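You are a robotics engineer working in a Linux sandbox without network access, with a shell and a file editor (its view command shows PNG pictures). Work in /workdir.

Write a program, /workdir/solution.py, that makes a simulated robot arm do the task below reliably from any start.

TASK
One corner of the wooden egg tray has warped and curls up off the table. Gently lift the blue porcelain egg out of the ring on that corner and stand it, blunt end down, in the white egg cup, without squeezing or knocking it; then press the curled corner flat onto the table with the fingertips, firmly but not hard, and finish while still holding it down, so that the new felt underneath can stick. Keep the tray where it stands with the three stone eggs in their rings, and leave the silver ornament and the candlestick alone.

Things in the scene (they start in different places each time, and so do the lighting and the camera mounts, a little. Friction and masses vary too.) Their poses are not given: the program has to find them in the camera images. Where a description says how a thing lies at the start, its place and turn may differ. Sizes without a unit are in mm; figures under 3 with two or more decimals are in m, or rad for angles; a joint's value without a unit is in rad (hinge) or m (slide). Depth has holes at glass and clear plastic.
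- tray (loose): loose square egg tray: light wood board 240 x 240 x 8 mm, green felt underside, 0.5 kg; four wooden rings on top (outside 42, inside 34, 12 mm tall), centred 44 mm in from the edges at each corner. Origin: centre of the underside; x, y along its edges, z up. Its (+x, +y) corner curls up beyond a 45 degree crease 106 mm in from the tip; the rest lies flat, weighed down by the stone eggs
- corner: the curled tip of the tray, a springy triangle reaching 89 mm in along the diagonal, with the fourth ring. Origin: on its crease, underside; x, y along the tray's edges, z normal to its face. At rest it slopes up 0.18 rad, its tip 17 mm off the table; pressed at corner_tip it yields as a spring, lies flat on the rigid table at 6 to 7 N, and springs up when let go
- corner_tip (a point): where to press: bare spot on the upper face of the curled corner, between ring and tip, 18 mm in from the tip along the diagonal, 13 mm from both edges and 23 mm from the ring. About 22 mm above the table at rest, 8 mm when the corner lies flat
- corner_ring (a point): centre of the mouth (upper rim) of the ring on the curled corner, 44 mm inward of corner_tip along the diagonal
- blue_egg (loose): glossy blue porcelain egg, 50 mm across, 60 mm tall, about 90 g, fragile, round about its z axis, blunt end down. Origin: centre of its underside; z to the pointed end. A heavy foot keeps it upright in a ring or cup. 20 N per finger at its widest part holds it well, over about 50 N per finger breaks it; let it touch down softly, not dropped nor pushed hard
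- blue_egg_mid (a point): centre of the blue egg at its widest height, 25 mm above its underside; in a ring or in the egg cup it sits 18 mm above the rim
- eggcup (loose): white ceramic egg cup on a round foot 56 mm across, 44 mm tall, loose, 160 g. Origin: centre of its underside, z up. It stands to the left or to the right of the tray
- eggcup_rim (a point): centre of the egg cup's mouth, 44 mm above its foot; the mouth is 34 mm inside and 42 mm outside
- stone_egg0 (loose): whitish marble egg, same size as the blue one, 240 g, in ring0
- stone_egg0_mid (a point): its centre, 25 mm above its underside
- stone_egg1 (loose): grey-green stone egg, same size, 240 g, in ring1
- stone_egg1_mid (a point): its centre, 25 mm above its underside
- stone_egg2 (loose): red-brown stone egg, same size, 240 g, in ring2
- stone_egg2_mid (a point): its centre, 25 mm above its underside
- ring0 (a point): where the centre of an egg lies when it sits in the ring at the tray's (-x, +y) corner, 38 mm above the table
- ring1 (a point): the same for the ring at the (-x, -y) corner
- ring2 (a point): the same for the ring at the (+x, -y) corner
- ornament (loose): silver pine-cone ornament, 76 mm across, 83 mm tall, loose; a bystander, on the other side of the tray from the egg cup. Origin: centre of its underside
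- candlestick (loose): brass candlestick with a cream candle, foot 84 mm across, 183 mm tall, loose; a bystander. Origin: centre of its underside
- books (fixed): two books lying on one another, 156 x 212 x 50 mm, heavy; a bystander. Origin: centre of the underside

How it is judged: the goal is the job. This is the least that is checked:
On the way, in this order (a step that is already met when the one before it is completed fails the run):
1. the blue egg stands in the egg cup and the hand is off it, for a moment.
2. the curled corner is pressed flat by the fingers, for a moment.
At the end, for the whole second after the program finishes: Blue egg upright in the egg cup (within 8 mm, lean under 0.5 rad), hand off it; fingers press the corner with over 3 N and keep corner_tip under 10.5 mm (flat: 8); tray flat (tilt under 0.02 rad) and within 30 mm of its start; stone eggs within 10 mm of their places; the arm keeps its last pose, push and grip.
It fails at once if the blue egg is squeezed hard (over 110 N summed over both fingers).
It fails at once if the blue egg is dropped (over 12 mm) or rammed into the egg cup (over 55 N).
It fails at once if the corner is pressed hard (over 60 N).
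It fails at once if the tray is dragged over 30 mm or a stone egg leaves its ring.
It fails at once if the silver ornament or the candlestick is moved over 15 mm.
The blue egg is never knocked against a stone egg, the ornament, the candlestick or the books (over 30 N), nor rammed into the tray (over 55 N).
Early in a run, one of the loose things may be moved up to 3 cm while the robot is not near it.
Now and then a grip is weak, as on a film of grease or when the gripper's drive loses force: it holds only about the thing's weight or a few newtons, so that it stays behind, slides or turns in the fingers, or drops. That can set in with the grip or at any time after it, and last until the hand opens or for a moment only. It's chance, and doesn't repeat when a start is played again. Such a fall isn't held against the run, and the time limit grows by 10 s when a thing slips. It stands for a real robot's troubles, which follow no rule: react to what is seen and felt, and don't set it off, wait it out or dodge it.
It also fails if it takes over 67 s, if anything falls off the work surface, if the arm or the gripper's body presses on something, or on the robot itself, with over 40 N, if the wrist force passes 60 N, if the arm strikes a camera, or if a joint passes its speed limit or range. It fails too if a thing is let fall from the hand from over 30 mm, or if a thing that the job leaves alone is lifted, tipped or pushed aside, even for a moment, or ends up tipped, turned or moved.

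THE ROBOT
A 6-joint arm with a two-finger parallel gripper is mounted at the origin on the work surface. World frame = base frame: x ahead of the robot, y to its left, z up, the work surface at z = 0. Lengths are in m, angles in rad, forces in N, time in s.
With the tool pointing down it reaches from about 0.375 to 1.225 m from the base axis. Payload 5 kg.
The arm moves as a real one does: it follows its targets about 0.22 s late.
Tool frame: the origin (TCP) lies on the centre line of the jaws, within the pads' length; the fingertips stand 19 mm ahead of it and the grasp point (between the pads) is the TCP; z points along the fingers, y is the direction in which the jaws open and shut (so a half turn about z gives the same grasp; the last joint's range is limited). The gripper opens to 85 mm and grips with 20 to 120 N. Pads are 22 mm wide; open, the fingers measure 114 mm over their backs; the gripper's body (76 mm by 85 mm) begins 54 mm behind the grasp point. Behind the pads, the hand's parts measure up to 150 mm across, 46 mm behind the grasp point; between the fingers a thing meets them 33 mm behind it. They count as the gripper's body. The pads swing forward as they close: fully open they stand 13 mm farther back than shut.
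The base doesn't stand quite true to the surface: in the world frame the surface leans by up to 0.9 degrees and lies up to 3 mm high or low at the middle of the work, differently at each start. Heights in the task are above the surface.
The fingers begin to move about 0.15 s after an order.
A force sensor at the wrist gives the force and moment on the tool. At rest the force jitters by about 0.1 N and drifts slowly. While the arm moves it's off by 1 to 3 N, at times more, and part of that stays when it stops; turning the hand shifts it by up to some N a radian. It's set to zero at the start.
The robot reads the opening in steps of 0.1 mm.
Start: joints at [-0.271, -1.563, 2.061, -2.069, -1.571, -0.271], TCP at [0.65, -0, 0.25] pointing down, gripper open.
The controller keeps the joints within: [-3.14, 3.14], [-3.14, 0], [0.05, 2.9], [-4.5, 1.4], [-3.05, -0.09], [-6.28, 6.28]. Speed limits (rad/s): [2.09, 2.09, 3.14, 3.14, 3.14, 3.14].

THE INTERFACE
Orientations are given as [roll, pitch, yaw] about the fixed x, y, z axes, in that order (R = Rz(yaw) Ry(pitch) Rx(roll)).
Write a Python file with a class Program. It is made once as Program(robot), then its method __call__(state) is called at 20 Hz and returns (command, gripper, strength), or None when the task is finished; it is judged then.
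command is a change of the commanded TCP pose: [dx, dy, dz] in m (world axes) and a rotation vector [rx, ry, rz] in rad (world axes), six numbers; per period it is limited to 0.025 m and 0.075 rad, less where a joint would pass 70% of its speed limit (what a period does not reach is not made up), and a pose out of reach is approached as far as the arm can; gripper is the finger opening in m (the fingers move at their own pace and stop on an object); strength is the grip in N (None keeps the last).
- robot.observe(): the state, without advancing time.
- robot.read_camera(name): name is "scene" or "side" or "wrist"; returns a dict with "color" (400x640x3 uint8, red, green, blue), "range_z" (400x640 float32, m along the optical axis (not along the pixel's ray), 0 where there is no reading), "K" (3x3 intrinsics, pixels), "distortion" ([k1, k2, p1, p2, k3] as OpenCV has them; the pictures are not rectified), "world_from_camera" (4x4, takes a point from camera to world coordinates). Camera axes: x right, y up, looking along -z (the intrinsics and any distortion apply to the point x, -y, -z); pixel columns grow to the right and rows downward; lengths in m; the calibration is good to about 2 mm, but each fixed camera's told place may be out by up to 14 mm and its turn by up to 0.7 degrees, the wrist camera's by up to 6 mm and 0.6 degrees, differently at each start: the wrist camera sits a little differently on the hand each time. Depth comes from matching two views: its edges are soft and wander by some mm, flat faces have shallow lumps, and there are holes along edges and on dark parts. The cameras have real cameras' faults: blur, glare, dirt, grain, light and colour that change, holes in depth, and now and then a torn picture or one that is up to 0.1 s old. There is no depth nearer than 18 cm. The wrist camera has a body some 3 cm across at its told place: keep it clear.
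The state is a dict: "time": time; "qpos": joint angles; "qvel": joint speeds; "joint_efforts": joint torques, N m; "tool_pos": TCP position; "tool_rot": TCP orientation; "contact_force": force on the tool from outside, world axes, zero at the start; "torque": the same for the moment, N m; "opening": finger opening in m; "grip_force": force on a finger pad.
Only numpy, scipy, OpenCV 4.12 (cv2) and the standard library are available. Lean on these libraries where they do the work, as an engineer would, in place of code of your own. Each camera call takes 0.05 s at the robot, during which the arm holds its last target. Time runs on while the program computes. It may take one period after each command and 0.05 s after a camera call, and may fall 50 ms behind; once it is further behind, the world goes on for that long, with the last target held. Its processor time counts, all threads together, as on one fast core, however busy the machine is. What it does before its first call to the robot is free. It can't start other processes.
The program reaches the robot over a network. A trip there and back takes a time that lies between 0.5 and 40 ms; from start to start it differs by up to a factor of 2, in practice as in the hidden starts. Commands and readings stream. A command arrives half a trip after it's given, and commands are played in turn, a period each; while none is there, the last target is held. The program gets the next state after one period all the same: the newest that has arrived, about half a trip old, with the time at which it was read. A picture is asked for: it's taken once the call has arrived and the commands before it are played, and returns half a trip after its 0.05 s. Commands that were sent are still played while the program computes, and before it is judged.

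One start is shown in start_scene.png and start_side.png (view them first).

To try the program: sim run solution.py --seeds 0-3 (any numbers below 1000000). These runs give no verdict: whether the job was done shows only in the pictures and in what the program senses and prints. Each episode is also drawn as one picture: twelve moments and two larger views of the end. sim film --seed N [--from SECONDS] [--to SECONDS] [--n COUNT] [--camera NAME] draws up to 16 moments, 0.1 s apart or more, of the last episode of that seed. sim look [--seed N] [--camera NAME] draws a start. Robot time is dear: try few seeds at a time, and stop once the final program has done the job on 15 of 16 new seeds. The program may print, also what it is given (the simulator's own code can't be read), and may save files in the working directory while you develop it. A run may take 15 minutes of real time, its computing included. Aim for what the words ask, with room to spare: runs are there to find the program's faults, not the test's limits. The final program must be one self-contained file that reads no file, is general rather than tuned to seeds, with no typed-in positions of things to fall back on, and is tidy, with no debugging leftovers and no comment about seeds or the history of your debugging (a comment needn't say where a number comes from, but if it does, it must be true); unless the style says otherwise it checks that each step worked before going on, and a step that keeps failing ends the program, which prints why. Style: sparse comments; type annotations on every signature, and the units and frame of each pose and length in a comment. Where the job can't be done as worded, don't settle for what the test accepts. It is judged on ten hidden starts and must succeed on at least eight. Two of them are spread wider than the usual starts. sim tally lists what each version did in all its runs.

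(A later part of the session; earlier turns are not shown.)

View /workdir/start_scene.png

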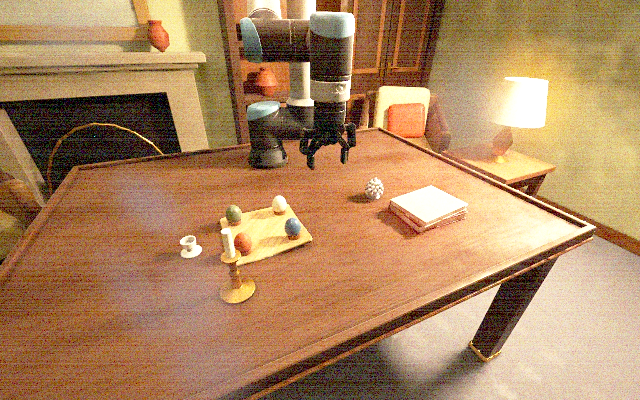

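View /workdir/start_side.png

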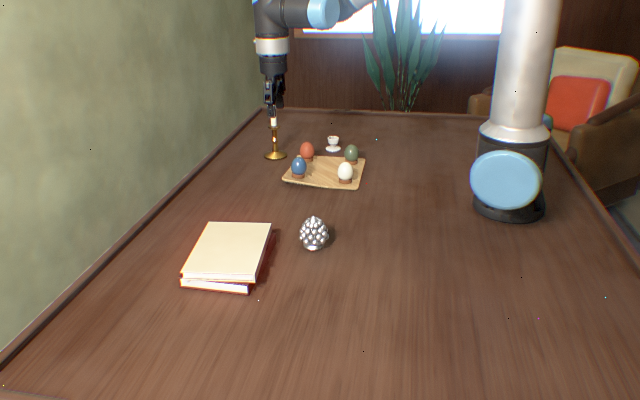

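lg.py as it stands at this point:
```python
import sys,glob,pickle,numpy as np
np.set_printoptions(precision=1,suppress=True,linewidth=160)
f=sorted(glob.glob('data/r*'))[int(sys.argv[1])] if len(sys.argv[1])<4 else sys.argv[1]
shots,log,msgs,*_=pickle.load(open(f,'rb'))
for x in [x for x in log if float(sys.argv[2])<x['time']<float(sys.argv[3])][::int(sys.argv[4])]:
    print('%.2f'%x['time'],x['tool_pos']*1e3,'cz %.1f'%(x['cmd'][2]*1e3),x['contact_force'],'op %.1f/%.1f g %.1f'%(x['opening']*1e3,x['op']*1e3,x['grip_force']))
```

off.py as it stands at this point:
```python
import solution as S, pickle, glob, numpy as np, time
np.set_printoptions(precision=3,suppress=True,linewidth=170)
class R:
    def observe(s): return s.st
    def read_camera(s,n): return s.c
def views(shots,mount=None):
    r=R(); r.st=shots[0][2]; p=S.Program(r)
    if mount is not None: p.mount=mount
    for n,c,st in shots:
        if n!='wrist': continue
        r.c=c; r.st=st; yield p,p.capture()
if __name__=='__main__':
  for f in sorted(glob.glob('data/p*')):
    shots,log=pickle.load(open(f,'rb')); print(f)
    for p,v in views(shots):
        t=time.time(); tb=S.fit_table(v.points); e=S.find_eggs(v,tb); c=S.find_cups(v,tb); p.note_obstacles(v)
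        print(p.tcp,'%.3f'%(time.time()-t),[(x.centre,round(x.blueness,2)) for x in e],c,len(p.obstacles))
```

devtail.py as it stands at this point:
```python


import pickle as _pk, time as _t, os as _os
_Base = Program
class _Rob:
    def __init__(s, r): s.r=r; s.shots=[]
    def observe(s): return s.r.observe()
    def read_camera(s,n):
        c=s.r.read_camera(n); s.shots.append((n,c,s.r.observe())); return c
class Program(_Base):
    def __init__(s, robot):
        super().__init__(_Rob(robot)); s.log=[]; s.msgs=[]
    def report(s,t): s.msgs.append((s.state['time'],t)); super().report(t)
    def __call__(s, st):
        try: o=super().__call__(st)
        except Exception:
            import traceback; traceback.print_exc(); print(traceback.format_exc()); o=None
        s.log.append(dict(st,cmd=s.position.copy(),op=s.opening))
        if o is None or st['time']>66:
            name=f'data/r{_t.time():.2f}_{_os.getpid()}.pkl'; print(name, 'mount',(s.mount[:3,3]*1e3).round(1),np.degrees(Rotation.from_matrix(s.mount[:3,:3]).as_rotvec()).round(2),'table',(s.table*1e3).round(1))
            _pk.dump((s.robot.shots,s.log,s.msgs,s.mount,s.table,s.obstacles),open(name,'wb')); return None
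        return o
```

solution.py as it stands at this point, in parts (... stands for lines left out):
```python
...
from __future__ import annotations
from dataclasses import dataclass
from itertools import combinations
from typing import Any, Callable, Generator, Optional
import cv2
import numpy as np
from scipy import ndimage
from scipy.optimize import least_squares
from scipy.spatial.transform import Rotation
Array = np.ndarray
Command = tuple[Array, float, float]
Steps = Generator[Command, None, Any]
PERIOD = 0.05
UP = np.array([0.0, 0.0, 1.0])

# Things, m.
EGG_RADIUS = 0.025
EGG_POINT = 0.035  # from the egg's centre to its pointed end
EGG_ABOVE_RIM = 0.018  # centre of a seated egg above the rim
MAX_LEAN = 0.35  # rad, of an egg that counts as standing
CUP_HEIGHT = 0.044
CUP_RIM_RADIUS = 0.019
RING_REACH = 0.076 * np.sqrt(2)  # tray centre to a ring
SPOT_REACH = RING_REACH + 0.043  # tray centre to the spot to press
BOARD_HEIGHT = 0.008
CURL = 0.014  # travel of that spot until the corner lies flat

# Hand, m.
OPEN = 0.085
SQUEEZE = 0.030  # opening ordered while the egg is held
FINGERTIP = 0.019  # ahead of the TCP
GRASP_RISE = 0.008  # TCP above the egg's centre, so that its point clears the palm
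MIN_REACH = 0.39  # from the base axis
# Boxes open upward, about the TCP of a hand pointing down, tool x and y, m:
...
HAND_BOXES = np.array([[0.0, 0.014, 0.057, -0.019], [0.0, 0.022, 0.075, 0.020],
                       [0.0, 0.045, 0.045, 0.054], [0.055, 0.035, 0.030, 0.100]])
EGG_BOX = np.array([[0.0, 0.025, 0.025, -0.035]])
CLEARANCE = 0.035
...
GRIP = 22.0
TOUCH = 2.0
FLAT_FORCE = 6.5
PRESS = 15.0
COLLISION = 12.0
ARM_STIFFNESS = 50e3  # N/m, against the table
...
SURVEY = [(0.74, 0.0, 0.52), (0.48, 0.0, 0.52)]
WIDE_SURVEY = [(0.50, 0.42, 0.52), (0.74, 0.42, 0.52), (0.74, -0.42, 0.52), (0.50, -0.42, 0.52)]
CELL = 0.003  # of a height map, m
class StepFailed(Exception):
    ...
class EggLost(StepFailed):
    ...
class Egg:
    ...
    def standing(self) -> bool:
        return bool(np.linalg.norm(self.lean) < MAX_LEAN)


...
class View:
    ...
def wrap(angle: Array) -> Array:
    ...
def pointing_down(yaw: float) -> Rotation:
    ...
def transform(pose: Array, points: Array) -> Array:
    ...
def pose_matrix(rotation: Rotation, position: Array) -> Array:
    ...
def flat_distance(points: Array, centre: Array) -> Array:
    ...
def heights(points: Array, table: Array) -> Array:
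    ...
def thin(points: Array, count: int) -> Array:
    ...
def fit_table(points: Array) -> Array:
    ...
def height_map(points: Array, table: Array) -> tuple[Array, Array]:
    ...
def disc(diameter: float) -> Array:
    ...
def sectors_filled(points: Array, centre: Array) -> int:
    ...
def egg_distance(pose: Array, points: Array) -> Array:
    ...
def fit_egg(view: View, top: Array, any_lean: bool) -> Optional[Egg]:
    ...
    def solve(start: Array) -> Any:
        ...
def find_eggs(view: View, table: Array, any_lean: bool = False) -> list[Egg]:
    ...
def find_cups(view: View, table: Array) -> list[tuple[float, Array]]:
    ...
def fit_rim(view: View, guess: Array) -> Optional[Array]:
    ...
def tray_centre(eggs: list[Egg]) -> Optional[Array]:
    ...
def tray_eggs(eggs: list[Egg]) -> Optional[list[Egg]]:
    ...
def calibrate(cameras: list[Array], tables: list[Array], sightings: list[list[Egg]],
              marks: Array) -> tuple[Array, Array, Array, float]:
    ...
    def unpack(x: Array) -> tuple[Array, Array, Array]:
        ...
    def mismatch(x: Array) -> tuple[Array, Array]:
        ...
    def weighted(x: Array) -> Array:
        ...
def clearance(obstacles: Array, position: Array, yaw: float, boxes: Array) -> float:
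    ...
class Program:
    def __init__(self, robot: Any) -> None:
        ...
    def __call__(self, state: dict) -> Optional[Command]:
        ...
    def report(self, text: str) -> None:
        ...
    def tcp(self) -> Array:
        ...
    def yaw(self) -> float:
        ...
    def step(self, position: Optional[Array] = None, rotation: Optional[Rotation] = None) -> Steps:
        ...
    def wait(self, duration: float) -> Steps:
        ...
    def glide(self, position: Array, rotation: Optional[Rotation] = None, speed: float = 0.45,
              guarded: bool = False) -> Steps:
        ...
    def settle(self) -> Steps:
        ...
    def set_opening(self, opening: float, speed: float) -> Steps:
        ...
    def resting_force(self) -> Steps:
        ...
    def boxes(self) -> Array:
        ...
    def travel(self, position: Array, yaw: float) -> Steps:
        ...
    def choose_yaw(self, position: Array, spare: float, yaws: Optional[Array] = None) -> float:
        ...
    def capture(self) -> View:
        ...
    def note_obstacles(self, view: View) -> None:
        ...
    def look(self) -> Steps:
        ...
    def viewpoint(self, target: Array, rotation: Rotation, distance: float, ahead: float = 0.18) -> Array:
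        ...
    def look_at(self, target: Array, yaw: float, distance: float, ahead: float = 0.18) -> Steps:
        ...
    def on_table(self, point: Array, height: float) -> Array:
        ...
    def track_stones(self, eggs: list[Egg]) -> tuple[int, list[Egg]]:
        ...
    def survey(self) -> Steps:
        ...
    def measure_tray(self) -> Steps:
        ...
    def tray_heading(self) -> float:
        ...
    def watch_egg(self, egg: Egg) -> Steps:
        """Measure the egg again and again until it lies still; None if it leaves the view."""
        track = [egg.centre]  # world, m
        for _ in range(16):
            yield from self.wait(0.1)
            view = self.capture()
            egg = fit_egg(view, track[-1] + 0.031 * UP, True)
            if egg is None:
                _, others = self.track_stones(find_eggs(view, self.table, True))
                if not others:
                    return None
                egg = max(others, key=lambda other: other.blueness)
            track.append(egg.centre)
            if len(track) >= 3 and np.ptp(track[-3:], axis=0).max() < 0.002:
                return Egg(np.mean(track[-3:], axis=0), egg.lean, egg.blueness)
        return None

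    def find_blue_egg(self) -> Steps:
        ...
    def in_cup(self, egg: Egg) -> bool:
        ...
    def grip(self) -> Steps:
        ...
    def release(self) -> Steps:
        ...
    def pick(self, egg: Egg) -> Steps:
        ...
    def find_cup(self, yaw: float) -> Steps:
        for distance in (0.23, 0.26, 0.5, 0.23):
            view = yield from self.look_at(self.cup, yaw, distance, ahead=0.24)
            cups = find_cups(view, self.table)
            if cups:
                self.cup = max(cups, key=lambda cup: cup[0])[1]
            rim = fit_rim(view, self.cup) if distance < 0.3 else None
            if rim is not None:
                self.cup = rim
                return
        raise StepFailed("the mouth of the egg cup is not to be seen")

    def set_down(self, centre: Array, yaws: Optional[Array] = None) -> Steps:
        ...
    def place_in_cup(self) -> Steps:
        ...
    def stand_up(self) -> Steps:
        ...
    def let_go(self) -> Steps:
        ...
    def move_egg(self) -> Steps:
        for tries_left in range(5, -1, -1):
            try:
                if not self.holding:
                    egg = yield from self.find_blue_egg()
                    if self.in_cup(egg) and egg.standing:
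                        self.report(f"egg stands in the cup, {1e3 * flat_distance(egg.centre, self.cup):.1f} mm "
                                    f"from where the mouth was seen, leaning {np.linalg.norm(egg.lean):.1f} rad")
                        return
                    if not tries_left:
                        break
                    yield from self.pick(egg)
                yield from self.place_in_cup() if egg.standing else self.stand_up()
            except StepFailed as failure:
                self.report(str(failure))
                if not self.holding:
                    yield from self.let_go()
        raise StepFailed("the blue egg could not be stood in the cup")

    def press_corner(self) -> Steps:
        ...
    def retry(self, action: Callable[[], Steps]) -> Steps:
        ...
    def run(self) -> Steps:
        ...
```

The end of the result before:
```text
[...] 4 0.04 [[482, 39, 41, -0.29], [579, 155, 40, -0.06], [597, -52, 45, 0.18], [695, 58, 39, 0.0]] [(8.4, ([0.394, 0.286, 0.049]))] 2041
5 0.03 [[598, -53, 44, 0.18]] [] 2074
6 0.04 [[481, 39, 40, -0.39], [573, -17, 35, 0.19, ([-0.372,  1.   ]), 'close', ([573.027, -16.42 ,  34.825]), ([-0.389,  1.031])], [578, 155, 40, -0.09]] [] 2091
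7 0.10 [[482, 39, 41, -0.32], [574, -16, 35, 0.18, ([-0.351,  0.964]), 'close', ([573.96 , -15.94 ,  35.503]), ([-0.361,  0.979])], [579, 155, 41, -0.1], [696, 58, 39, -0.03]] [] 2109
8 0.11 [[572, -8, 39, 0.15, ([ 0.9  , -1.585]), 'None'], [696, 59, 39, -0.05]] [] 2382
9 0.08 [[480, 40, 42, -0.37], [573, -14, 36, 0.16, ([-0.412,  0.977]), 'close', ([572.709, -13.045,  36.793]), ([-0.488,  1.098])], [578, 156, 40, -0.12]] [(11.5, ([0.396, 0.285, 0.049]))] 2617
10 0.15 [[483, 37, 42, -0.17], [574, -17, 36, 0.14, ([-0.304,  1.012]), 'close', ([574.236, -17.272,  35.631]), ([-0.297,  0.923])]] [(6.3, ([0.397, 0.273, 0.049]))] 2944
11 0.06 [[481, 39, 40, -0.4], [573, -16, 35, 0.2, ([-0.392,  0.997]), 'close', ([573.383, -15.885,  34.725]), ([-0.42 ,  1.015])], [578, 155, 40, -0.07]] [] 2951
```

```bash
cd /workdir; python3 - <<'E'
s=open('solution.py').read()
def rep(a,b):
    global s
    assert s.count(a)==1,a
    s=s.replace(a,b)
rep("            cups = find_cups(view, self.table)\n            if cups:","            cups = [cup for cup in find_cups(view, self.table) if flat_distance(cup[1], self.cup) < distance / 2]\n            if cups:")
rep("MAX_LEAN = 0.35  # rad, of an egg that counts as standing\n","")
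rep("# Hand, m.","# Lean of the egg, rad.\nSTANDING_LEAN = 0.30  # up to this it goes to the cup as it is\nFINAL_LEAN = 0.38  # up to this it may stay in the cup\n\n# Hand, m.")
rep("< MAX_LEAN)","< STANDING_LEAN)")
rep("self.in_cup(egg) and egg.standing:","self.in_cup(egg) and np.linalg.norm(egg.lean) < FINAL_LEAN:")
open('solution.py','w').write(s)
E
mkdir -p old; mv data/r* old; cat solution.py devtail.py droptail.py > drop.py; sim run drop.py --seeds 6,8,9,10,11,12
```

```text
seed 6: ran (48.62 s, 0.28 s of it while the program computed)
  peaks (forces smoothed over 0.04 s; joint_speed as a share of its limit): {'wrist_N': 18.91, 'joint_speed': 0.53}
  printed:
      3.2 s: tray near [0.588 0.048], cup near [0.371 0.291]
      8.1 s: blue egg at [ 0.597 -0.052  0.046]; the views agree to 0.4 mm
     13.7 s: egg gripped at 48.6 mm with 22 N
    drop at 18.447185901030572
     19.1 s: the egg slipped out of the fingers
     25.0 s: egg gripped at 48.6 mm with 22 N
     32.6 s: egg set down -0.9 mm from the expected height
     35.8 s: egg stands in the cup, 1.2 mm from where the mouth was seen, leaning 0.0 rad
     47.3 s: corner held flat with 15.8 N, fingertips 5.8 mm above the table
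    data/r1799221712.52_21371.pkl mount [-1.5 -0.4 -4.6] [ 0.19 -0.13  0.05] table [-10.3   3.2   9.7]
seed 8: ran (48.17 s, 0.34 s of it while the program computed)
  peaks (forces smoothed over 0.04 s; joint_speed as a share of its limit): {'wrist_N': 18.06, 'joint_speed': 0.35}
  printed:
      3.2 s: tray near [ 0.546 -0.032], cup near [0.389 0.285]
      7.9 s: blue egg at [ 0.645 -0.069  0.042]; the views agree to 0.3 mm
     13.7 s: egg gripped at 48.6 mm with 23 N
    drop at 16.92808616370767
     17.6 s: the egg slipped out of the fingers
     24.8 s: egg gripped at 48.6 mm with 22 N
     32.9 s: egg set down +4.7 mm from the expected height
     36.2 s: egg stands in the cup, 0.4 mm from where the mouth was seen, leaning 0.0 rad
     46.9 s: corner held flat with 16.6 N, fingertips 7.5 mm above the table
    data/r1799221717.46_21372.pkl mount [ 3.1  1.1 -1. ] [0.11 0.24 0.56] table [-4.8 -0.8  2.5]
seed 9: ran (46.76 s, 0.28 s of it while the program computed)
  peaks (forces smoothed over 0.04 s; joint_speed as a share of its limit): {'wrist_N': 21.58, 'joint_speed': 0.38}
  printed:
      3.2 s: tray near [ 0.563 -0.142], cup near [0.556 0.264]
      8.1 s: blue egg at [ 0.468 -0.186  0.045]; the views agree to 0.4 mm
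     13.6 s: egg gripped at 48.6 mm with 22 N
    drop at 17.83676987869994
     18.5 s: the egg slipped out of the fingers
     24.1 s: egg gripped at 48.6 mm with 22 N
     31.2 s: egg set down -0.4 mm from the expected height
     34.4 s: egg stands in the cup, 0.8 mm from where the mouth was seen, leaning 0.0 rad
     45.5 s: corner held flat with 15.1 N, fingertips 6.4 mm above the table
    data/r1799221712.43_21373.pkl mount [-1.4  0.1 -1.3] [-0.34  0.14  0.22] table [-9.5 -4.9  6. ]
seed 10: ran (44.7 s, 0.12 s of it while the program computed)
  peaks (forces smoothed over 0.04 s; joint_speed as a share of its limit): {'wrist_N': 18.29, 'joint_speed': 0.48}
  printed:
      3.1 s: tray near [0.564 0.051], cup near [0.42  0.354]
      7.9 s: blue egg at [0.518 0.133 0.045]; the views agree to 0.3 mm
     13.6 s: egg gripped at 48.6 mm with 22 N
    drop at 16.118908169116875
     16.8 s: the egg slipped out of the fingers
     22.8 s: egg gripped at 48.6 mm with 22 N
     30.4 s: egg set down +0.6 mm from the expected height
     33.6 s: egg stands in the cup, 1.0 mm from where the mouth was seen, leaning 0.0 rad
     43.4 s: corner held flat with 17.0 N, fingertips 7.5 mm above the table
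    data/r1799221709.15_21374.pkl mount [3.4 2.1 3.9] [ 0.01 -0.29  0.08] table [-9.9  5.8  6.7]
seed 11: ran (47.29 s, 0.7 s of it while the program computed)
  peaks (forces smoothed over 0.04 s; joint_speed as a share of its limit): {'wrist_N': 18.47, 'joint_speed': 0.55}
  printed:
      3.2 s: tray near [0.569 0.014], cup near [0.381 0.394]
      8.1 s: blue egg at [ 0.615 -0.072  0.042]; the views agree to 0.3 mm
     14.0 s: egg gripped at 48.6 mm with 23 N
    drop at 18.430471618534337
     19.2 s: the egg slipped out of the fingers
     25.0 s: egg gripped at 48.6 mm with 22 N
     32.1 s: egg set down +3.9 mm from the expected height
     35.3 s: egg stands in the cup, 0.4 mm from where the mouth was seen, leaning 0.0 rad
     46.0 s: corner held flat with 17.4 N, fingertips 6.5 mm above the table
    data/r1799221786.60_24482.pkl mount [-0.4  3.   2.7] [0.11 0.4  0.45] table [ 6.3 -5.  -4.8]
seed 12: ran (48.25 s, 0.27 s of it while the program computed)
  peaks (forces smoothed over 0.04 s; joint_speed as a share of its limit): {'wrist_N': 18.74, 'joint_speed': 0.41}
  printed:
      3.1 s: tray near [0.53  0.014], cup near [0.488 0.355]
      7.8 s: blue egg at [ 0.589 -0.069  0.045]; the views agree to 0.4 mm
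     13.2 s: egg gripped at 48.6 mm with 23 N
    drop at 17.14152061024015
     17.8 s: the egg slipped out of the fingers
     24.1 s: the grip is only 6 N, gripping again
     26.2 s: egg gripped at 48.6 mm with 22 N
     33.1 s: egg set down +2.5 mm from the expected height
     36.4 s: egg stands in the cup, 0.9 mm from where the mouth was seen, leaning 0.0 rad
     47.0 s: corner held flat with 16.3 N, fingertips 8.2 mm above the table
    data/r1799221787.34_24485.pkl mount [ 0.4 -1.5 -3.1] [ 0.09 -0.25  0.29] table [10.1 -6.1 -4.3]
seed 6 drawn, picture: /workdir/pics/film_21_6.png
seed 8 drawn, picture: /workdir/pics/film_21_8.png
seed 9 drawn, picture: /workdir/pics/film_21_9.png
seed 10 drawn, picture: /workdir/pics/film_21_10.png
seed 11 drawn, picture: /workdir/pics/film_21_11.png
seed 12 drawn, picture: /workdir/pics/film_21_12.png
6 run
```

```bash
cd /workdir; f=data/r1799221717.46_21372.pkl; python3 lg.py $f 22.5 26.5 3; python3 lg.py $f 32.2 34 2; python3 - <<'E'
from off import *
import cv2
ims=[]
for f in ['data/r1799221717.46_21372.pkl','data/r1799221786.60_24482.pkl','data/r1799221787.34_24485.pkl']:
    shots,log,msgs,mount,table,obs=pickle.load(open(f,'rb')); print(f)
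    for i,(p,v) in enumerate(views(shots,mount)):
        if i<5: continue
        e=[S.fit_egg(v,x.centre+.031*S.UP,True) for x in S.find_eggs(v,table,True) if x.blueness>.08]
        print(i,'%.2f'%p.state['time'],[(x.centre*1e3,x.lean,round(1e3*S.heights(x.centre,table),1)) for x in e if x])
        if p.state['opening']<.06: ims.append(shots[i][1]['color'][...,::-1])
cv2.imwrite('m.png',np.hstack(ims))
E
```

View /workdir/m.png

```text
22.51 [499.7 110.6  91.3] cz 67.7 [-1.5  6.5 -0.3] op 85.0/85.0 g 0.0
22.66 [499.8 110.5  78.3] cz 53.6 [-0.9  5.9  0. ] op 85.0/85.0 g 0.0
22.81 [499.8 110.5  64.3] cz 41.8 [-1.8  4.6 -0.2] op 85.0/85.0 g 0.0
22.96 [499.7 110.5  51. ] cz 34.3 [-1.4  5.4 -0.1] op 85.0/85.0 g 0.0
23.11 [499.6 110.5  40.6] cz 32.7 [-2.5  5.3 -0.1] op 85.0/85.0 g 0.0
23.26 [499.5 110.5  34.9] cz 32.7 [-2.   5.7  0. ] op 85.0/85.0 g 0.0
23.41 [499.5 110.5  33.1] cz 32.7 [-2.1  5.4  0. ] op 85.0/85.0 g 0.0
23.56 [499.6 110.5  32.8] cz 32.7 [-2.1  5.5  0.2] op 85.0/71.5 g 0.0
23.71 [499.6 110.5  32.7] cz 32.7 [-2.2  5.3  0.2] op 76.3/58.0 g 0.0
23.86 [499.6 110.5  32.7] cz 32.7 [-2.2  5.5 -0.1] op 62.9/55.0 g 0.0
24.01 [499.6 110.5  32.7] cz 32.7 [-2.2  5.3  0.2] op 56.1/52.0 g 0.0
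24.16 [499.6 110.5  32.7] cz 32.7 [-2.1  5.4  0. ] op 53.0/49.0 g 0.0
24.31 [499.6 110.5  32.7] cz 32.7 [-2.   5.6 -0. ] op 50.0/46.0 g 0.0
24.46 [499.7 110.5  32.8] cz 32.7 [-3.1  4.9  4.3] op 48.6/39.3 g 22.0
24.61 [499.8 110.5  32.8] cz 32.7 [-3.2  5.3  4.2] op 48.6/30.0 g 22.0
24.76 [499.8 110.5  32.8] cz 32.7 [-3.4  5.   4.6] op 48.6/30.0 g 22.0
24.91 [499.8 110.4  32.8] cz 33.8 [-3.3  5.2  4.4] op 48.6/30.0 g 22.0
25.06 [499.6 110.5  33.1] cz 36.6 [-1.8  5.6 -0.7] op 48.6/30.0 g 22.9
25.21 [499.5 110.5  34.7] cz 40.2 [-2.5  5.5 -0.8] op 48.6/30.0 g 22.9
25.36 [499.5 110.5  37.6] cz 43.8 [-1.4  5.3 -0.9] op 48.6/30.0 g 22.9
25.51 [499.5 110.5  41. ] cz 46.6 [-2.1  6.4 -1.4] op 48.6/30.0 g 22.9
25.66 [499.6 110.5  44.3] cz 47.7 [-1.5  5.3 -1.1] op 48.6/30.0 g 22.9
25.81 [499.6 110.5  46.5] cz 52.2 [-2.1  5.3 -0.3] op 48.6/30.0 g 22.9
25.96 [499.5 110.5  49. ] cz 64.1 [-2.   5.5 -0.9] op 48.6/30.0 g 22.9
26.11 [499.5 110.5  56.1] cz 80.7 [-2.   6.1 -1.6] op 48.6/30.0 g 22.9
26.26 [499.6 110.5  69. ] cz 99.5 [-3.1  4.7 -2.2] op 48.6/30.0 g 22.9
26.41 [499.7 110.5  85.6] cz 117.9 [-1.   6.1 -1.2] op 48.6/30.0 g 22.9
32.21 [390.2 284.3  79.1] cz 77.6 [-2.   5.2 -0.6] op 48.3/30.0 g 26.5
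32.31 [390.2 284.4  78.5] cz 77.0 [-1.9  4.9 -0.8] op 48.3/30.0 g 26.5
32.41 [390.2 284.4  77.9] cz 76.4 [-2.   5.2 -0.6] op 48.3/30.0 g 26.5
32.51 [390.2 284.4  77.3] cz 75.8 [-2.5  5.5 -1. ] op 48.3/30.0 g 26.5
32.61 [390.2 284.4  76.7] cz 75.2 [-2.2  5.6 -0.7] op 48.3/30.0 g 26.5
32.71 [390.2 284.4  76.1] cz 74.6 [-2.   5.2 -0.2] op 48.3/30.0 g 26.5
32.81 [390.3 284.4  75.5] cz 74.0 [-1.6  4.6  0.6] op 48.3/30.0 g 26.6
32.91 [390.5 284.4  75. ] cz 75.0 [-1.5  4.3  3.4] op 48.3/30.0 g 26.8
33.01 [390.7 284.4  74.7] cz 75.0 [-3.   3.8  8.1] op 48.3/30.0 g 27.1
33.11 [390.6 284.4  74.8] cz 75.0 [-1.5  4.6  3.8] op 48.3/30.0 g 26.8
33.21 [390.6 284.4  75. ] cz 75.0 [-1.2  4.8  2.1] op 48.3/51.1 g 26.7
33.31 [390.5 284.4  75.1] cz 75.0 [-1.2  4.9  1.6] op 48.3/53.9 g 26.7
33.41 [390.3 284.4  75. ] cz 75.0 [-2.3  5.4 -0.2] op 51.0/61.2 g 0.0
33.51 [390.3 284.4  75. ] cz 75.0 [-2.   5.3  0.2] op 53.8/73.1 g 0.0
33.61 [390.3 284.4  75. ] cz 75.0 [-2.3  5.5  0.2] op 60.4/85.0 g 0.0
33.71 [390.3 284.4  75. ] cz 75.0 [-2.2  5.2  0.1] op 72.3/85.0 g 0.0
33.81 [390.3 284.4  75. ] cz 75.0 [-2.   5.4  0.4] op 84.0/85.0 g 0.0
33.91 [390.3 284.4  75. ] cz 75.7 [-2.3  5.3  0.2] op 85.0/85.0 g 0.0
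data/r1799221717.46_21372.pkl
5 9.83 [(array([644.436, -68.596,  42.316]), array([0., 0.]), np.float64(42.9))]
6 10.04 [(array([644.399, -68.395,  42.328]), array([0., 0.]), np.float64(42.9))]
7 10.20 [(array([644.374, -68.675,  42.408]), array([0., 0.]), np.float64(42.9))]
8 19.40 [(array([497.328, 112.878,  24.544]), array([0., 0.]), np.float64(24.5))]
9 20.90 [(array([499.653, 110.454,  24.634]), array([0., 0.]), np.float64(24.6))]
10 21.05 [(array([499.547, 110.522,  24.726]), array([0., 0.]), np.float64(24.7))]
11 21.20 [(array([499.628, 110.415,  24.738]), array([0., 0.]), np.float64(24.7))]
12 21.36 [(array([499.687, 110.577,  24.604]), array([0., 0.]), np.float64(24.6))]
13 28.96 []
14 35.81 [(array([390.659, 284.564,  62.049]), array([0., 0.]), np.float64(61.7))]
15 36.01 [(array([390.574, 284.603,  62.042]), array([0., 0.]), np.float64(61.7))]
16 36.16 [(array([390.699, 284.467,  62.018]), array([0., 0.]), np.float64(61.6))]
17 38.16 []
data/r1799221786.60_24482.pkl
5 10.26 [(array([615.995, -72.623,  41.692]), array([0., 0.]), np.float64(42.3))]
6 10.47 [(array([615.885, -72.526,  41.675]), array([0., 0.]), np.float64(42.3))]
7 10.62 [(array([616.009, -72.547,  41.725]), array([0., 0.]), np.float64(42.4))]
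8 19.12 [(array([404.463, 338.427,  20.236]), array([-0.159,  0.307]), np.float64(24.2))]
9 21.18 [(array([409.549, 328.937,  20.275]), array([0., 0.]), np.float64(24.2))]
10 21.32 [(array([409.7  , 328.963,  20.392]), array([0., 0.]), np.float64(24.3))]
11 21.48 [(array([409.524, 328.901,  20.451]), array([0., 0.]), np.float64(24.4))]
12 28.04 []
13 34.94 [(array([378.77 , 421.417,  56.67 ]), array([0., 0.]), np.float64(61.3))]
14 35.17 [(array([378.893, 421.472,  56.654]), array([0., 0.]), np.float64(61.2))]
15 35.33 [(array([378.931, 421.426,  56.703]), array([0., 0.]), np.float64(61.3))]
16 37.38 []
data/r1799221787.34_24485.pkl
5 9.42 [(array([589.118, -68.895,  45.906]), array([0., 0.]), np.float64(43.9))]
6 9.57 [(array([589.091, -69.028,  45.979]), array([0., 0.]), np.float64(43.9))]
7 9.72 [(array([588.998, -68.902,  46.039]), array([0., 0.]), np.float64(44.0))]
8 19.73 [(array([445.682, 302.982,  23.371]), array([0., 0.]), np.float64(25.0))]
9 19.88 [(array([447.614, 298.   ,  23.451]), array([0., 0.]), np.float64(25.1))]
10 20.02 [(array([449.673, 292.269,  23.573]), array([0., 0.]), np.float64(25.1))]
11 20.18 [(array([450.004, 291.548,  23.674]), array([0., 0.]), np.float64(25.2))]
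12 20.33 [(array([449.215, 293.145,  23.785]), array([0., 0.]), np.float64(25.4))]
13 29.33 []
14 36.03 [(array([471.603, 358.683,  60.602]), array([0., 0.]), np.float64(62.4))]
15 36.24 [(array([471.698, 358.649,  60.686]), array([0., 0.]), np.float64(62.4))]
16 36.39 [(array([471.667, 358.649,  60.635]), array([0., 0.]), np.float64(62.4))]
17 38.30 []
```

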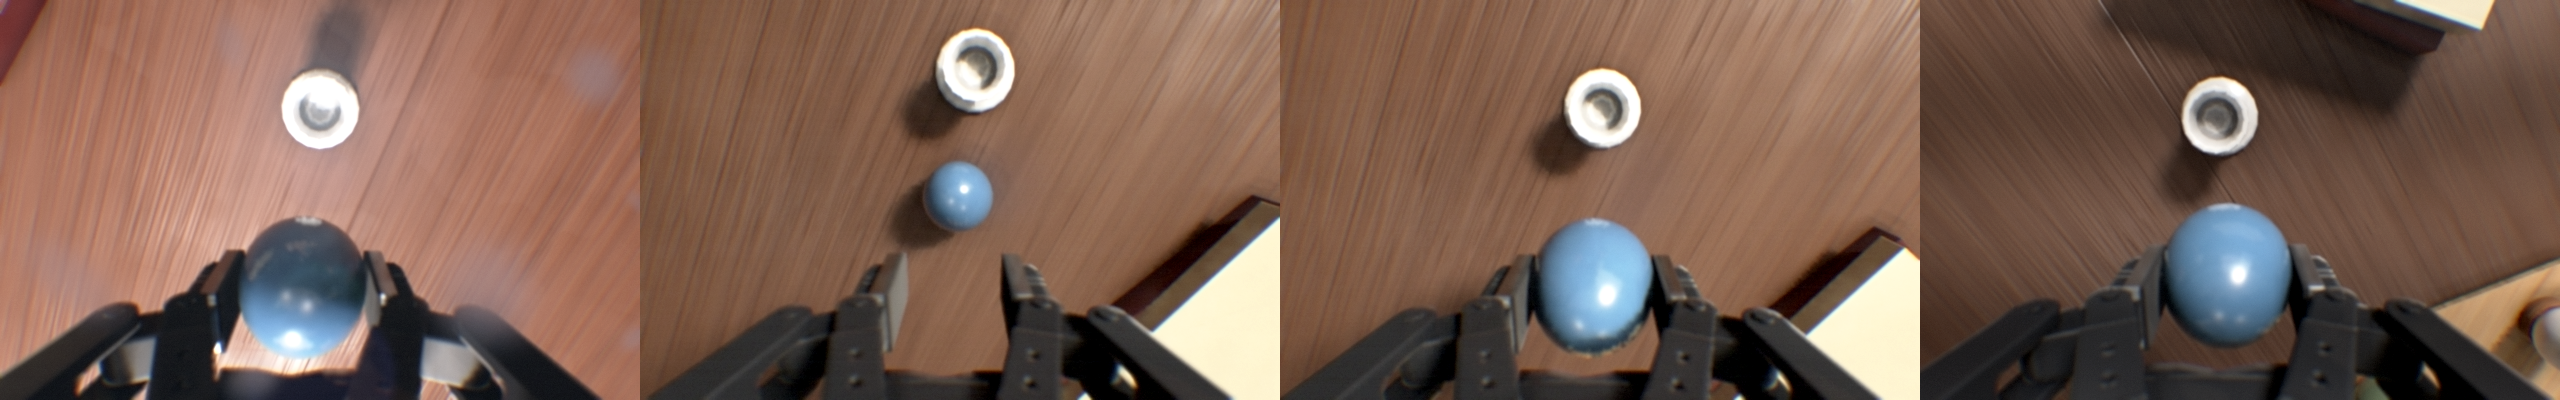

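```bash
cd /workdir; python3 lg.py data/r1799221786.60_24482.pkl 24.4 32.4 4; python3 - <<'E'
s=open('solution.py').read()
s=s.replace("max() < 0.002:\n                return Egg","max() < 0.001:\n                return Egg").replace("for _ in range(16):","for _ in range(30):")
open('solution.py','w').write(s)
E
cat > drop2.py.t <<'E'

_B2=Program
class Program(_B2):
    first=True
    def place_in_cup(s):
        if not s.first:
            yield from super().place_in_cup(); return
        s.first=False
        # lay the egg down tilted, blunt end against something
        h=s.tray_heading(); d=np.array([np.cos(h),np.sin(h),0]); k=int(s.stones[0,0]*997)%2
        if k: tgt=s.centre+d*(RING_REACH-0.045); up=-d
        else:
            up=s.centre-s.stones[1]; up[2]=0; up/=np.linalg.norm(up); tgt=s.stones[1]+up*0.052
        tgt=s.on_table(tgt,0.036)
        yaw=float(wrap(np.arctan2(up[1],up[0])+np.pi))
        yield from s.travel(tgt+0.11*UP,yaw)
        rot=Rotation.from_rotvec(np.cross(UP,up)*0.85)*pointing_down(yaw)
        off=-rot.apply([0,0,GRASP_RISE])
        yield from s.glide(tgt+0.06*UP+off,rot); yield from s.glide(tgt+off,speed=.05); yield from s.settle()
        yield from s.release(); yield from s.glide(tgt+0.15*UP); yield from s.glide(tgt+0.15*UP,pointing_down(yaw))
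        s.egg_hint=tgt; raise StepFailed('laid down %d'%k)
    def pick(s,egg):
        s.report(f'pick {egg}'); yield from super().pick(egg)
E
mv data/r* old; sed "s/st\['time'\]>66/st['time']>90/" devtail.py | cat solution.py - drop2.py.t > drop.py; sim run drop.py --seeds 6,8,13
```

```text
24.44 [409.6 328.9  28.3] cz 28.4 [1.8 2.3 0.2] op 52.0/48.0 g 0.0
24.64 [409.7 328.9  28.5] cz 28.4 [0.3 1.6 4.8] op 48.6/44.0 g 21.9
24.84 [409.7 329.   28.5] cz 28.4 [0.5 1.7 4.7] op 48.6/30.0 g 22.0
25.04 [409.7 329.   28.5] cz 28.5 [0.9 1.7 4.6] op 48.6/30.0 g 22.0
25.24 [409.6 329.   28.6] cz 31.2 [1.7 2.  1.5] op 48.6/30.0 g 22.5
25.44 [409.5 328.9  30.4] cz 35.9 [ 1.4  1.9 -1.1] op 48.6/30.0 g 22.9
25.64 [409.5 328.9  34.4] cz 40.5 [ 2.4  2.4 -1. ] op 48.6/30.0 g 22.9
25.84 [409.5 328.9  39. ] cz 43.2 [ 1.8  2.3 -0.6] op 48.6/30.0 g 22.9
26.04 [409.5 328.9  42.2] cz 47.9 [ 2.1  2.4 -1.2] op 48.6/30.0 g 22.9
26.24 [409.4 328.9  46.4] cz 65.0 [ 2.2  1.7 -0.8] op 48.6/30.0 g 22.9
26.44 [409.5 328.9  59.9] cz 89.0 [ 2.   1.7 -0.5] op 48.6/30.0 g 22.9
26.64 [409.6 328.9  81.4] cz 113.8 [1.7 1.8 1.2] op 48.6/30.0 g 22.9
26.84 [409.8 329.  105.7] cz 133.2 [ 1.2  2.6 -1. ] op 48.6/30.0 g 22.9
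27.04 [409.7 329.  126.6] cz 141.1 [ 2.   1.8 -0.5] op 48.6/30.0 g 22.9
27.24 [409.6 329.2 138.1] cz 141.8 [ 2.2  1.5 -0.7] op 48.6/30.0 g 22.9
27.44 [408.3 335.9 141.1] cz 143.0 [ 1.8  2.4 -1. ] op 48.6/30.0 g 22.9
27.64 [405.7 350.2 142.5] cz 143.4 [ 1.6  1.1 -0.5] op 48.6/30.0 g 22.9
27.84 [404.  359.2 143.2] cz 143.4 [ 1.4  2.  -0.3] op 48.6/30.0 g 22.9
28.09 [403.6 361.2 143.3] cz 142.5 [ 2.   2.3 -0.5] op 48.3/30.0 g 26.5
28.29 [402.6 363.7 142.6] cz 137.1 [ 1.7  2.5 -0.6] op 48.3/30.0 g 26.5
28.49 [397.1 377.4 138.5] cz 130.1 [ 2.3  2.7 -0.8] op 48.3/30.0 g 26.5
28.69 [388.4 398.7 132.2] cz 125.6 [ 2.4  2.2 -0.6] op 48.3/30.0 g 26.5
28.89 [381.2 415.6 127.2] cz 123.0 [ 1.8  1.8 -0.4] op 48.3/30.0 g 26.5
29.09 [379.1 420.8 123.9] cz 114.1 [ 1.8  2.8 -0.4] op 48.3/30.0 g 26.5
29.29 [378.7 421.6 116.7] cz 101.8 [ 2.8  2.9 -0.6] op 48.3/30.0 g 26.5
29.49 [378.7 421.7 105.6] cz 89.5 [2.1 2.3 0.2] op 48.3/30.0 g 26.5
29.69 [378.7 421.7  93.4] cz 80.7 [ 1.9  2.1 -1.5] op 48.3/30.0 g 26.5
29.89 [378.6 421.7  83.6] cz 78.3 [ 2.   2.4 -0.5] op 48.3/30.0 g 26.5
30.09 [378.6 421.7  79.1] cz 78.3 [ 1.9  2.3 -0.6] op 48.3/30.0 g 26.5
30.29 [378.6 421.7  78.3] cz 78.3 [ 1.9  2.2 -0.7] op 48.3/30.0 g 26.5
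30.49 [378.6 421.7  78.2] cz 77.4 [ 1.9  2.4 -0.8] op 48.3/30.0 g 26.5
30.69 [378.6 421.7  77.6] cz 76.2 [ 1.9  2.1 -0.6] op 48.3/30.0 g 26.5
30.89 [378.6 421.7  76.5] cz 75.0 [ 2.3  2.3 -0.3] op 48.3/30.0 g 26.5
31.09 [378.6 421.7  75.3] cz 73.8 [ 2.2  2.4 -0.9] op 48.3/30.0 g 26.5
31.29 [378.6 421.7  74.1] cz 72.6 [ 2.   2.3 -0.3] op 48.3/30.0 g 26.5
31.49 [378.6 421.7  72.9] cz 71.4 [ 2.3  2.2 -0.7] op 48.3/30.0 g 26.5
31.69 [378.6 421.7  71.7] cz 70.2 [ 1.9  2.2 -0.8] op 48.3/30.0 g 26.5
31.89 [378.6 421.7  70.5] cz 69.0 [ 2.2  2.4 -0.8] op 48.3/30.0 g 26.5
32.09 [378.7 421.7  69.3] cz 69.3 [1.4 1.1 2.9] op 48.3/30.0 g 26.8
32.29 [378.8 421.8  69.1] cz 69.3 [0.6 0.7 4.3] op 48.3/30.0 g 26.9
seed 6: stopped at 67.00 s: out of time (67.0 s, 0.33 s of it while the program computed)
  peaks (forces smoothed over 0.04 s; joint_speed as a share of its limit): {'wrist_N': 20.32, 'joint_speed': 0.42}
  printed:
      3.2 s: tray near [0.588 0.049], cup near [0.369 0.291]
      8.0 s: blue egg at [ 0.598 -0.052  0.045]; the views agree to 0.3 mm
     10.0 s: pick Egg(centre=array([ 0.59810816, -0.05303762,  0.04450126]), lean=array([0., 0.]), blueness=0.17329545454545456)
     13.5 s: egg gripped at 48.6 mm with 23 N
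     24.2 s: laid down 1
     26.0 s: pick Egg(centre=array([ 0.57509941, -0.0143369 ,  0.03423545]), lean=array([-0.47707009,  0.65447277]), blueness=0.1643835616438356)
     29.5 s: egg gripped at 48.7 mm with 22 N
     36.0 s: egg set down -1.3 mm from the expected height
     39.5 s: pick Egg(centre=array([0.60714068, 0.04468124, 0.03443929]), lean=array([0., 0.]), blueness=0.15849056603773584)
     43.3 s: egg gripped at 48.6 mm with 22 N
     52.7 s: egg set down -1.0 mm from the expected height
     55.9 s: egg stands in the cup, 0.8 mm from where the mouth was seen, leaning 0.0 rad
seed 8: ran (67.62 s, 0.28 s of it while the program computed)
  peaks (forces smoothed over 0.04 s; joint_speed as a share of its limit): {'wrist_N': 16.52, 'joint_speed': 0.43}
  printed:
      3.1 s: tray near [ 0.546 -0.032], cup near [0.39  0.288]
      7.8 s: blue egg at [ 0.645 -0.069  0.043]; the views agree to 0.4 mm
      9.7 s: pick Egg(centre=array([ 0.64514736, -0.06911285,  0.04277275]), lean=array([0., 0.]), blueness=0.2271062271062271)
     13.1 s: egg gripped at 48.6 mm with 23 N
     23.1 s: laid down 0
     24.8 s: pick Egg(centre=array([ 0.49733381, -0.01068139,  0.03314684]), lean=array([ 0.61627282, -0.24980657]), blueness=0.22745098039215686)
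     28.6 s: egg gripped at 48.6 mm with 22 N
     35.8 s: egg set down -0.1 mm from the expected height
     39.2 s: pick Egg(centre=array([ 0.54620961, -0.01826954,  0.03294318]), lean=array([0., 0.]), blueness=0.2062937062937063)
     44.2 s: egg gripped at 48.6 mm with 22 N
     53.1 s: egg set down +0.5 mm from the expected height
     56.3 s: egg stands in the cup, 1.3 mm from where the mouth was seen, leaning 0.0 rad
     66.3 s: corner held flat with 16.6 N, fingertips 7.2 mm above the table
    data/r1799221910.86_30135.pkl mount [ 3.3  1.1 -0.7] [0.1  0.25 0.57] table [-4.9 -0.6  2.9]
seed 13: ran (67.78 s, 0.58 s of it while the program computed)
  peaks (forces smoothed over 0.04 s; joint_speed as a share of its limit): {'wrist_N': 18.53, 'joint_speed': 0.41}
  printed:
      3.1 s: tray near [ 0.588 -0.049], cup near [ 0.587 -0.327]
      8.1 s: blue egg at [ 0.508 -0.113  0.044]; the views agree to 0.3 mm
     10.2 s: pick Egg(centre=array([ 0.50761106, -0.11409354,  0.04395353]), lean=array([0., 0.]), blueness=0.21902017291066284)
     13.6 s: egg gripped at 48.6 mm with 22 N
     23.1 s: laid down 0
     25.1 s: pick Egg(centre=array([ 0.6251697 , -0.00761924,  0.03312141]), lean=array([-0.54021712, -0.4642933 ]), blueness=0.23616236162361623)
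     28.9 s: egg gripped at 48.6 mm with 22 N
     36.1 s: egg set down -0.7 mm from the expected height
     39.5 s: pick Egg(centre=array([ 0.59916864, -0.04667777,  0.03332285]), lean=array([0., 0.]), blueness=0.2147887323943662)
     44.5 s: egg gripped at 48.6 mm with 22 N
     52.9 s: egg set down +0.0 mm from the expected height
     56.0 s: egg stands in the cup, 0.8 mm from where the mouth was seen, leaning 0.0 rad
     66.5 s: corner held flat with 17.4 N, fingertips 6.0 mm above the table
    data/r1799221912.72_30137.pkl mount [-2.1  0.4 -2.4] [-0.32  0.24  0.39] table [-8.3  4.3  6.1]
seed 6 drawn, picture: /workdir/pics/film_24_6.png
seed 8 drawn, picture: /workdir/pics/film_24_8.png
seed 13 drawn, picture: /workdir/pics/film_24_13.png
3 run
```

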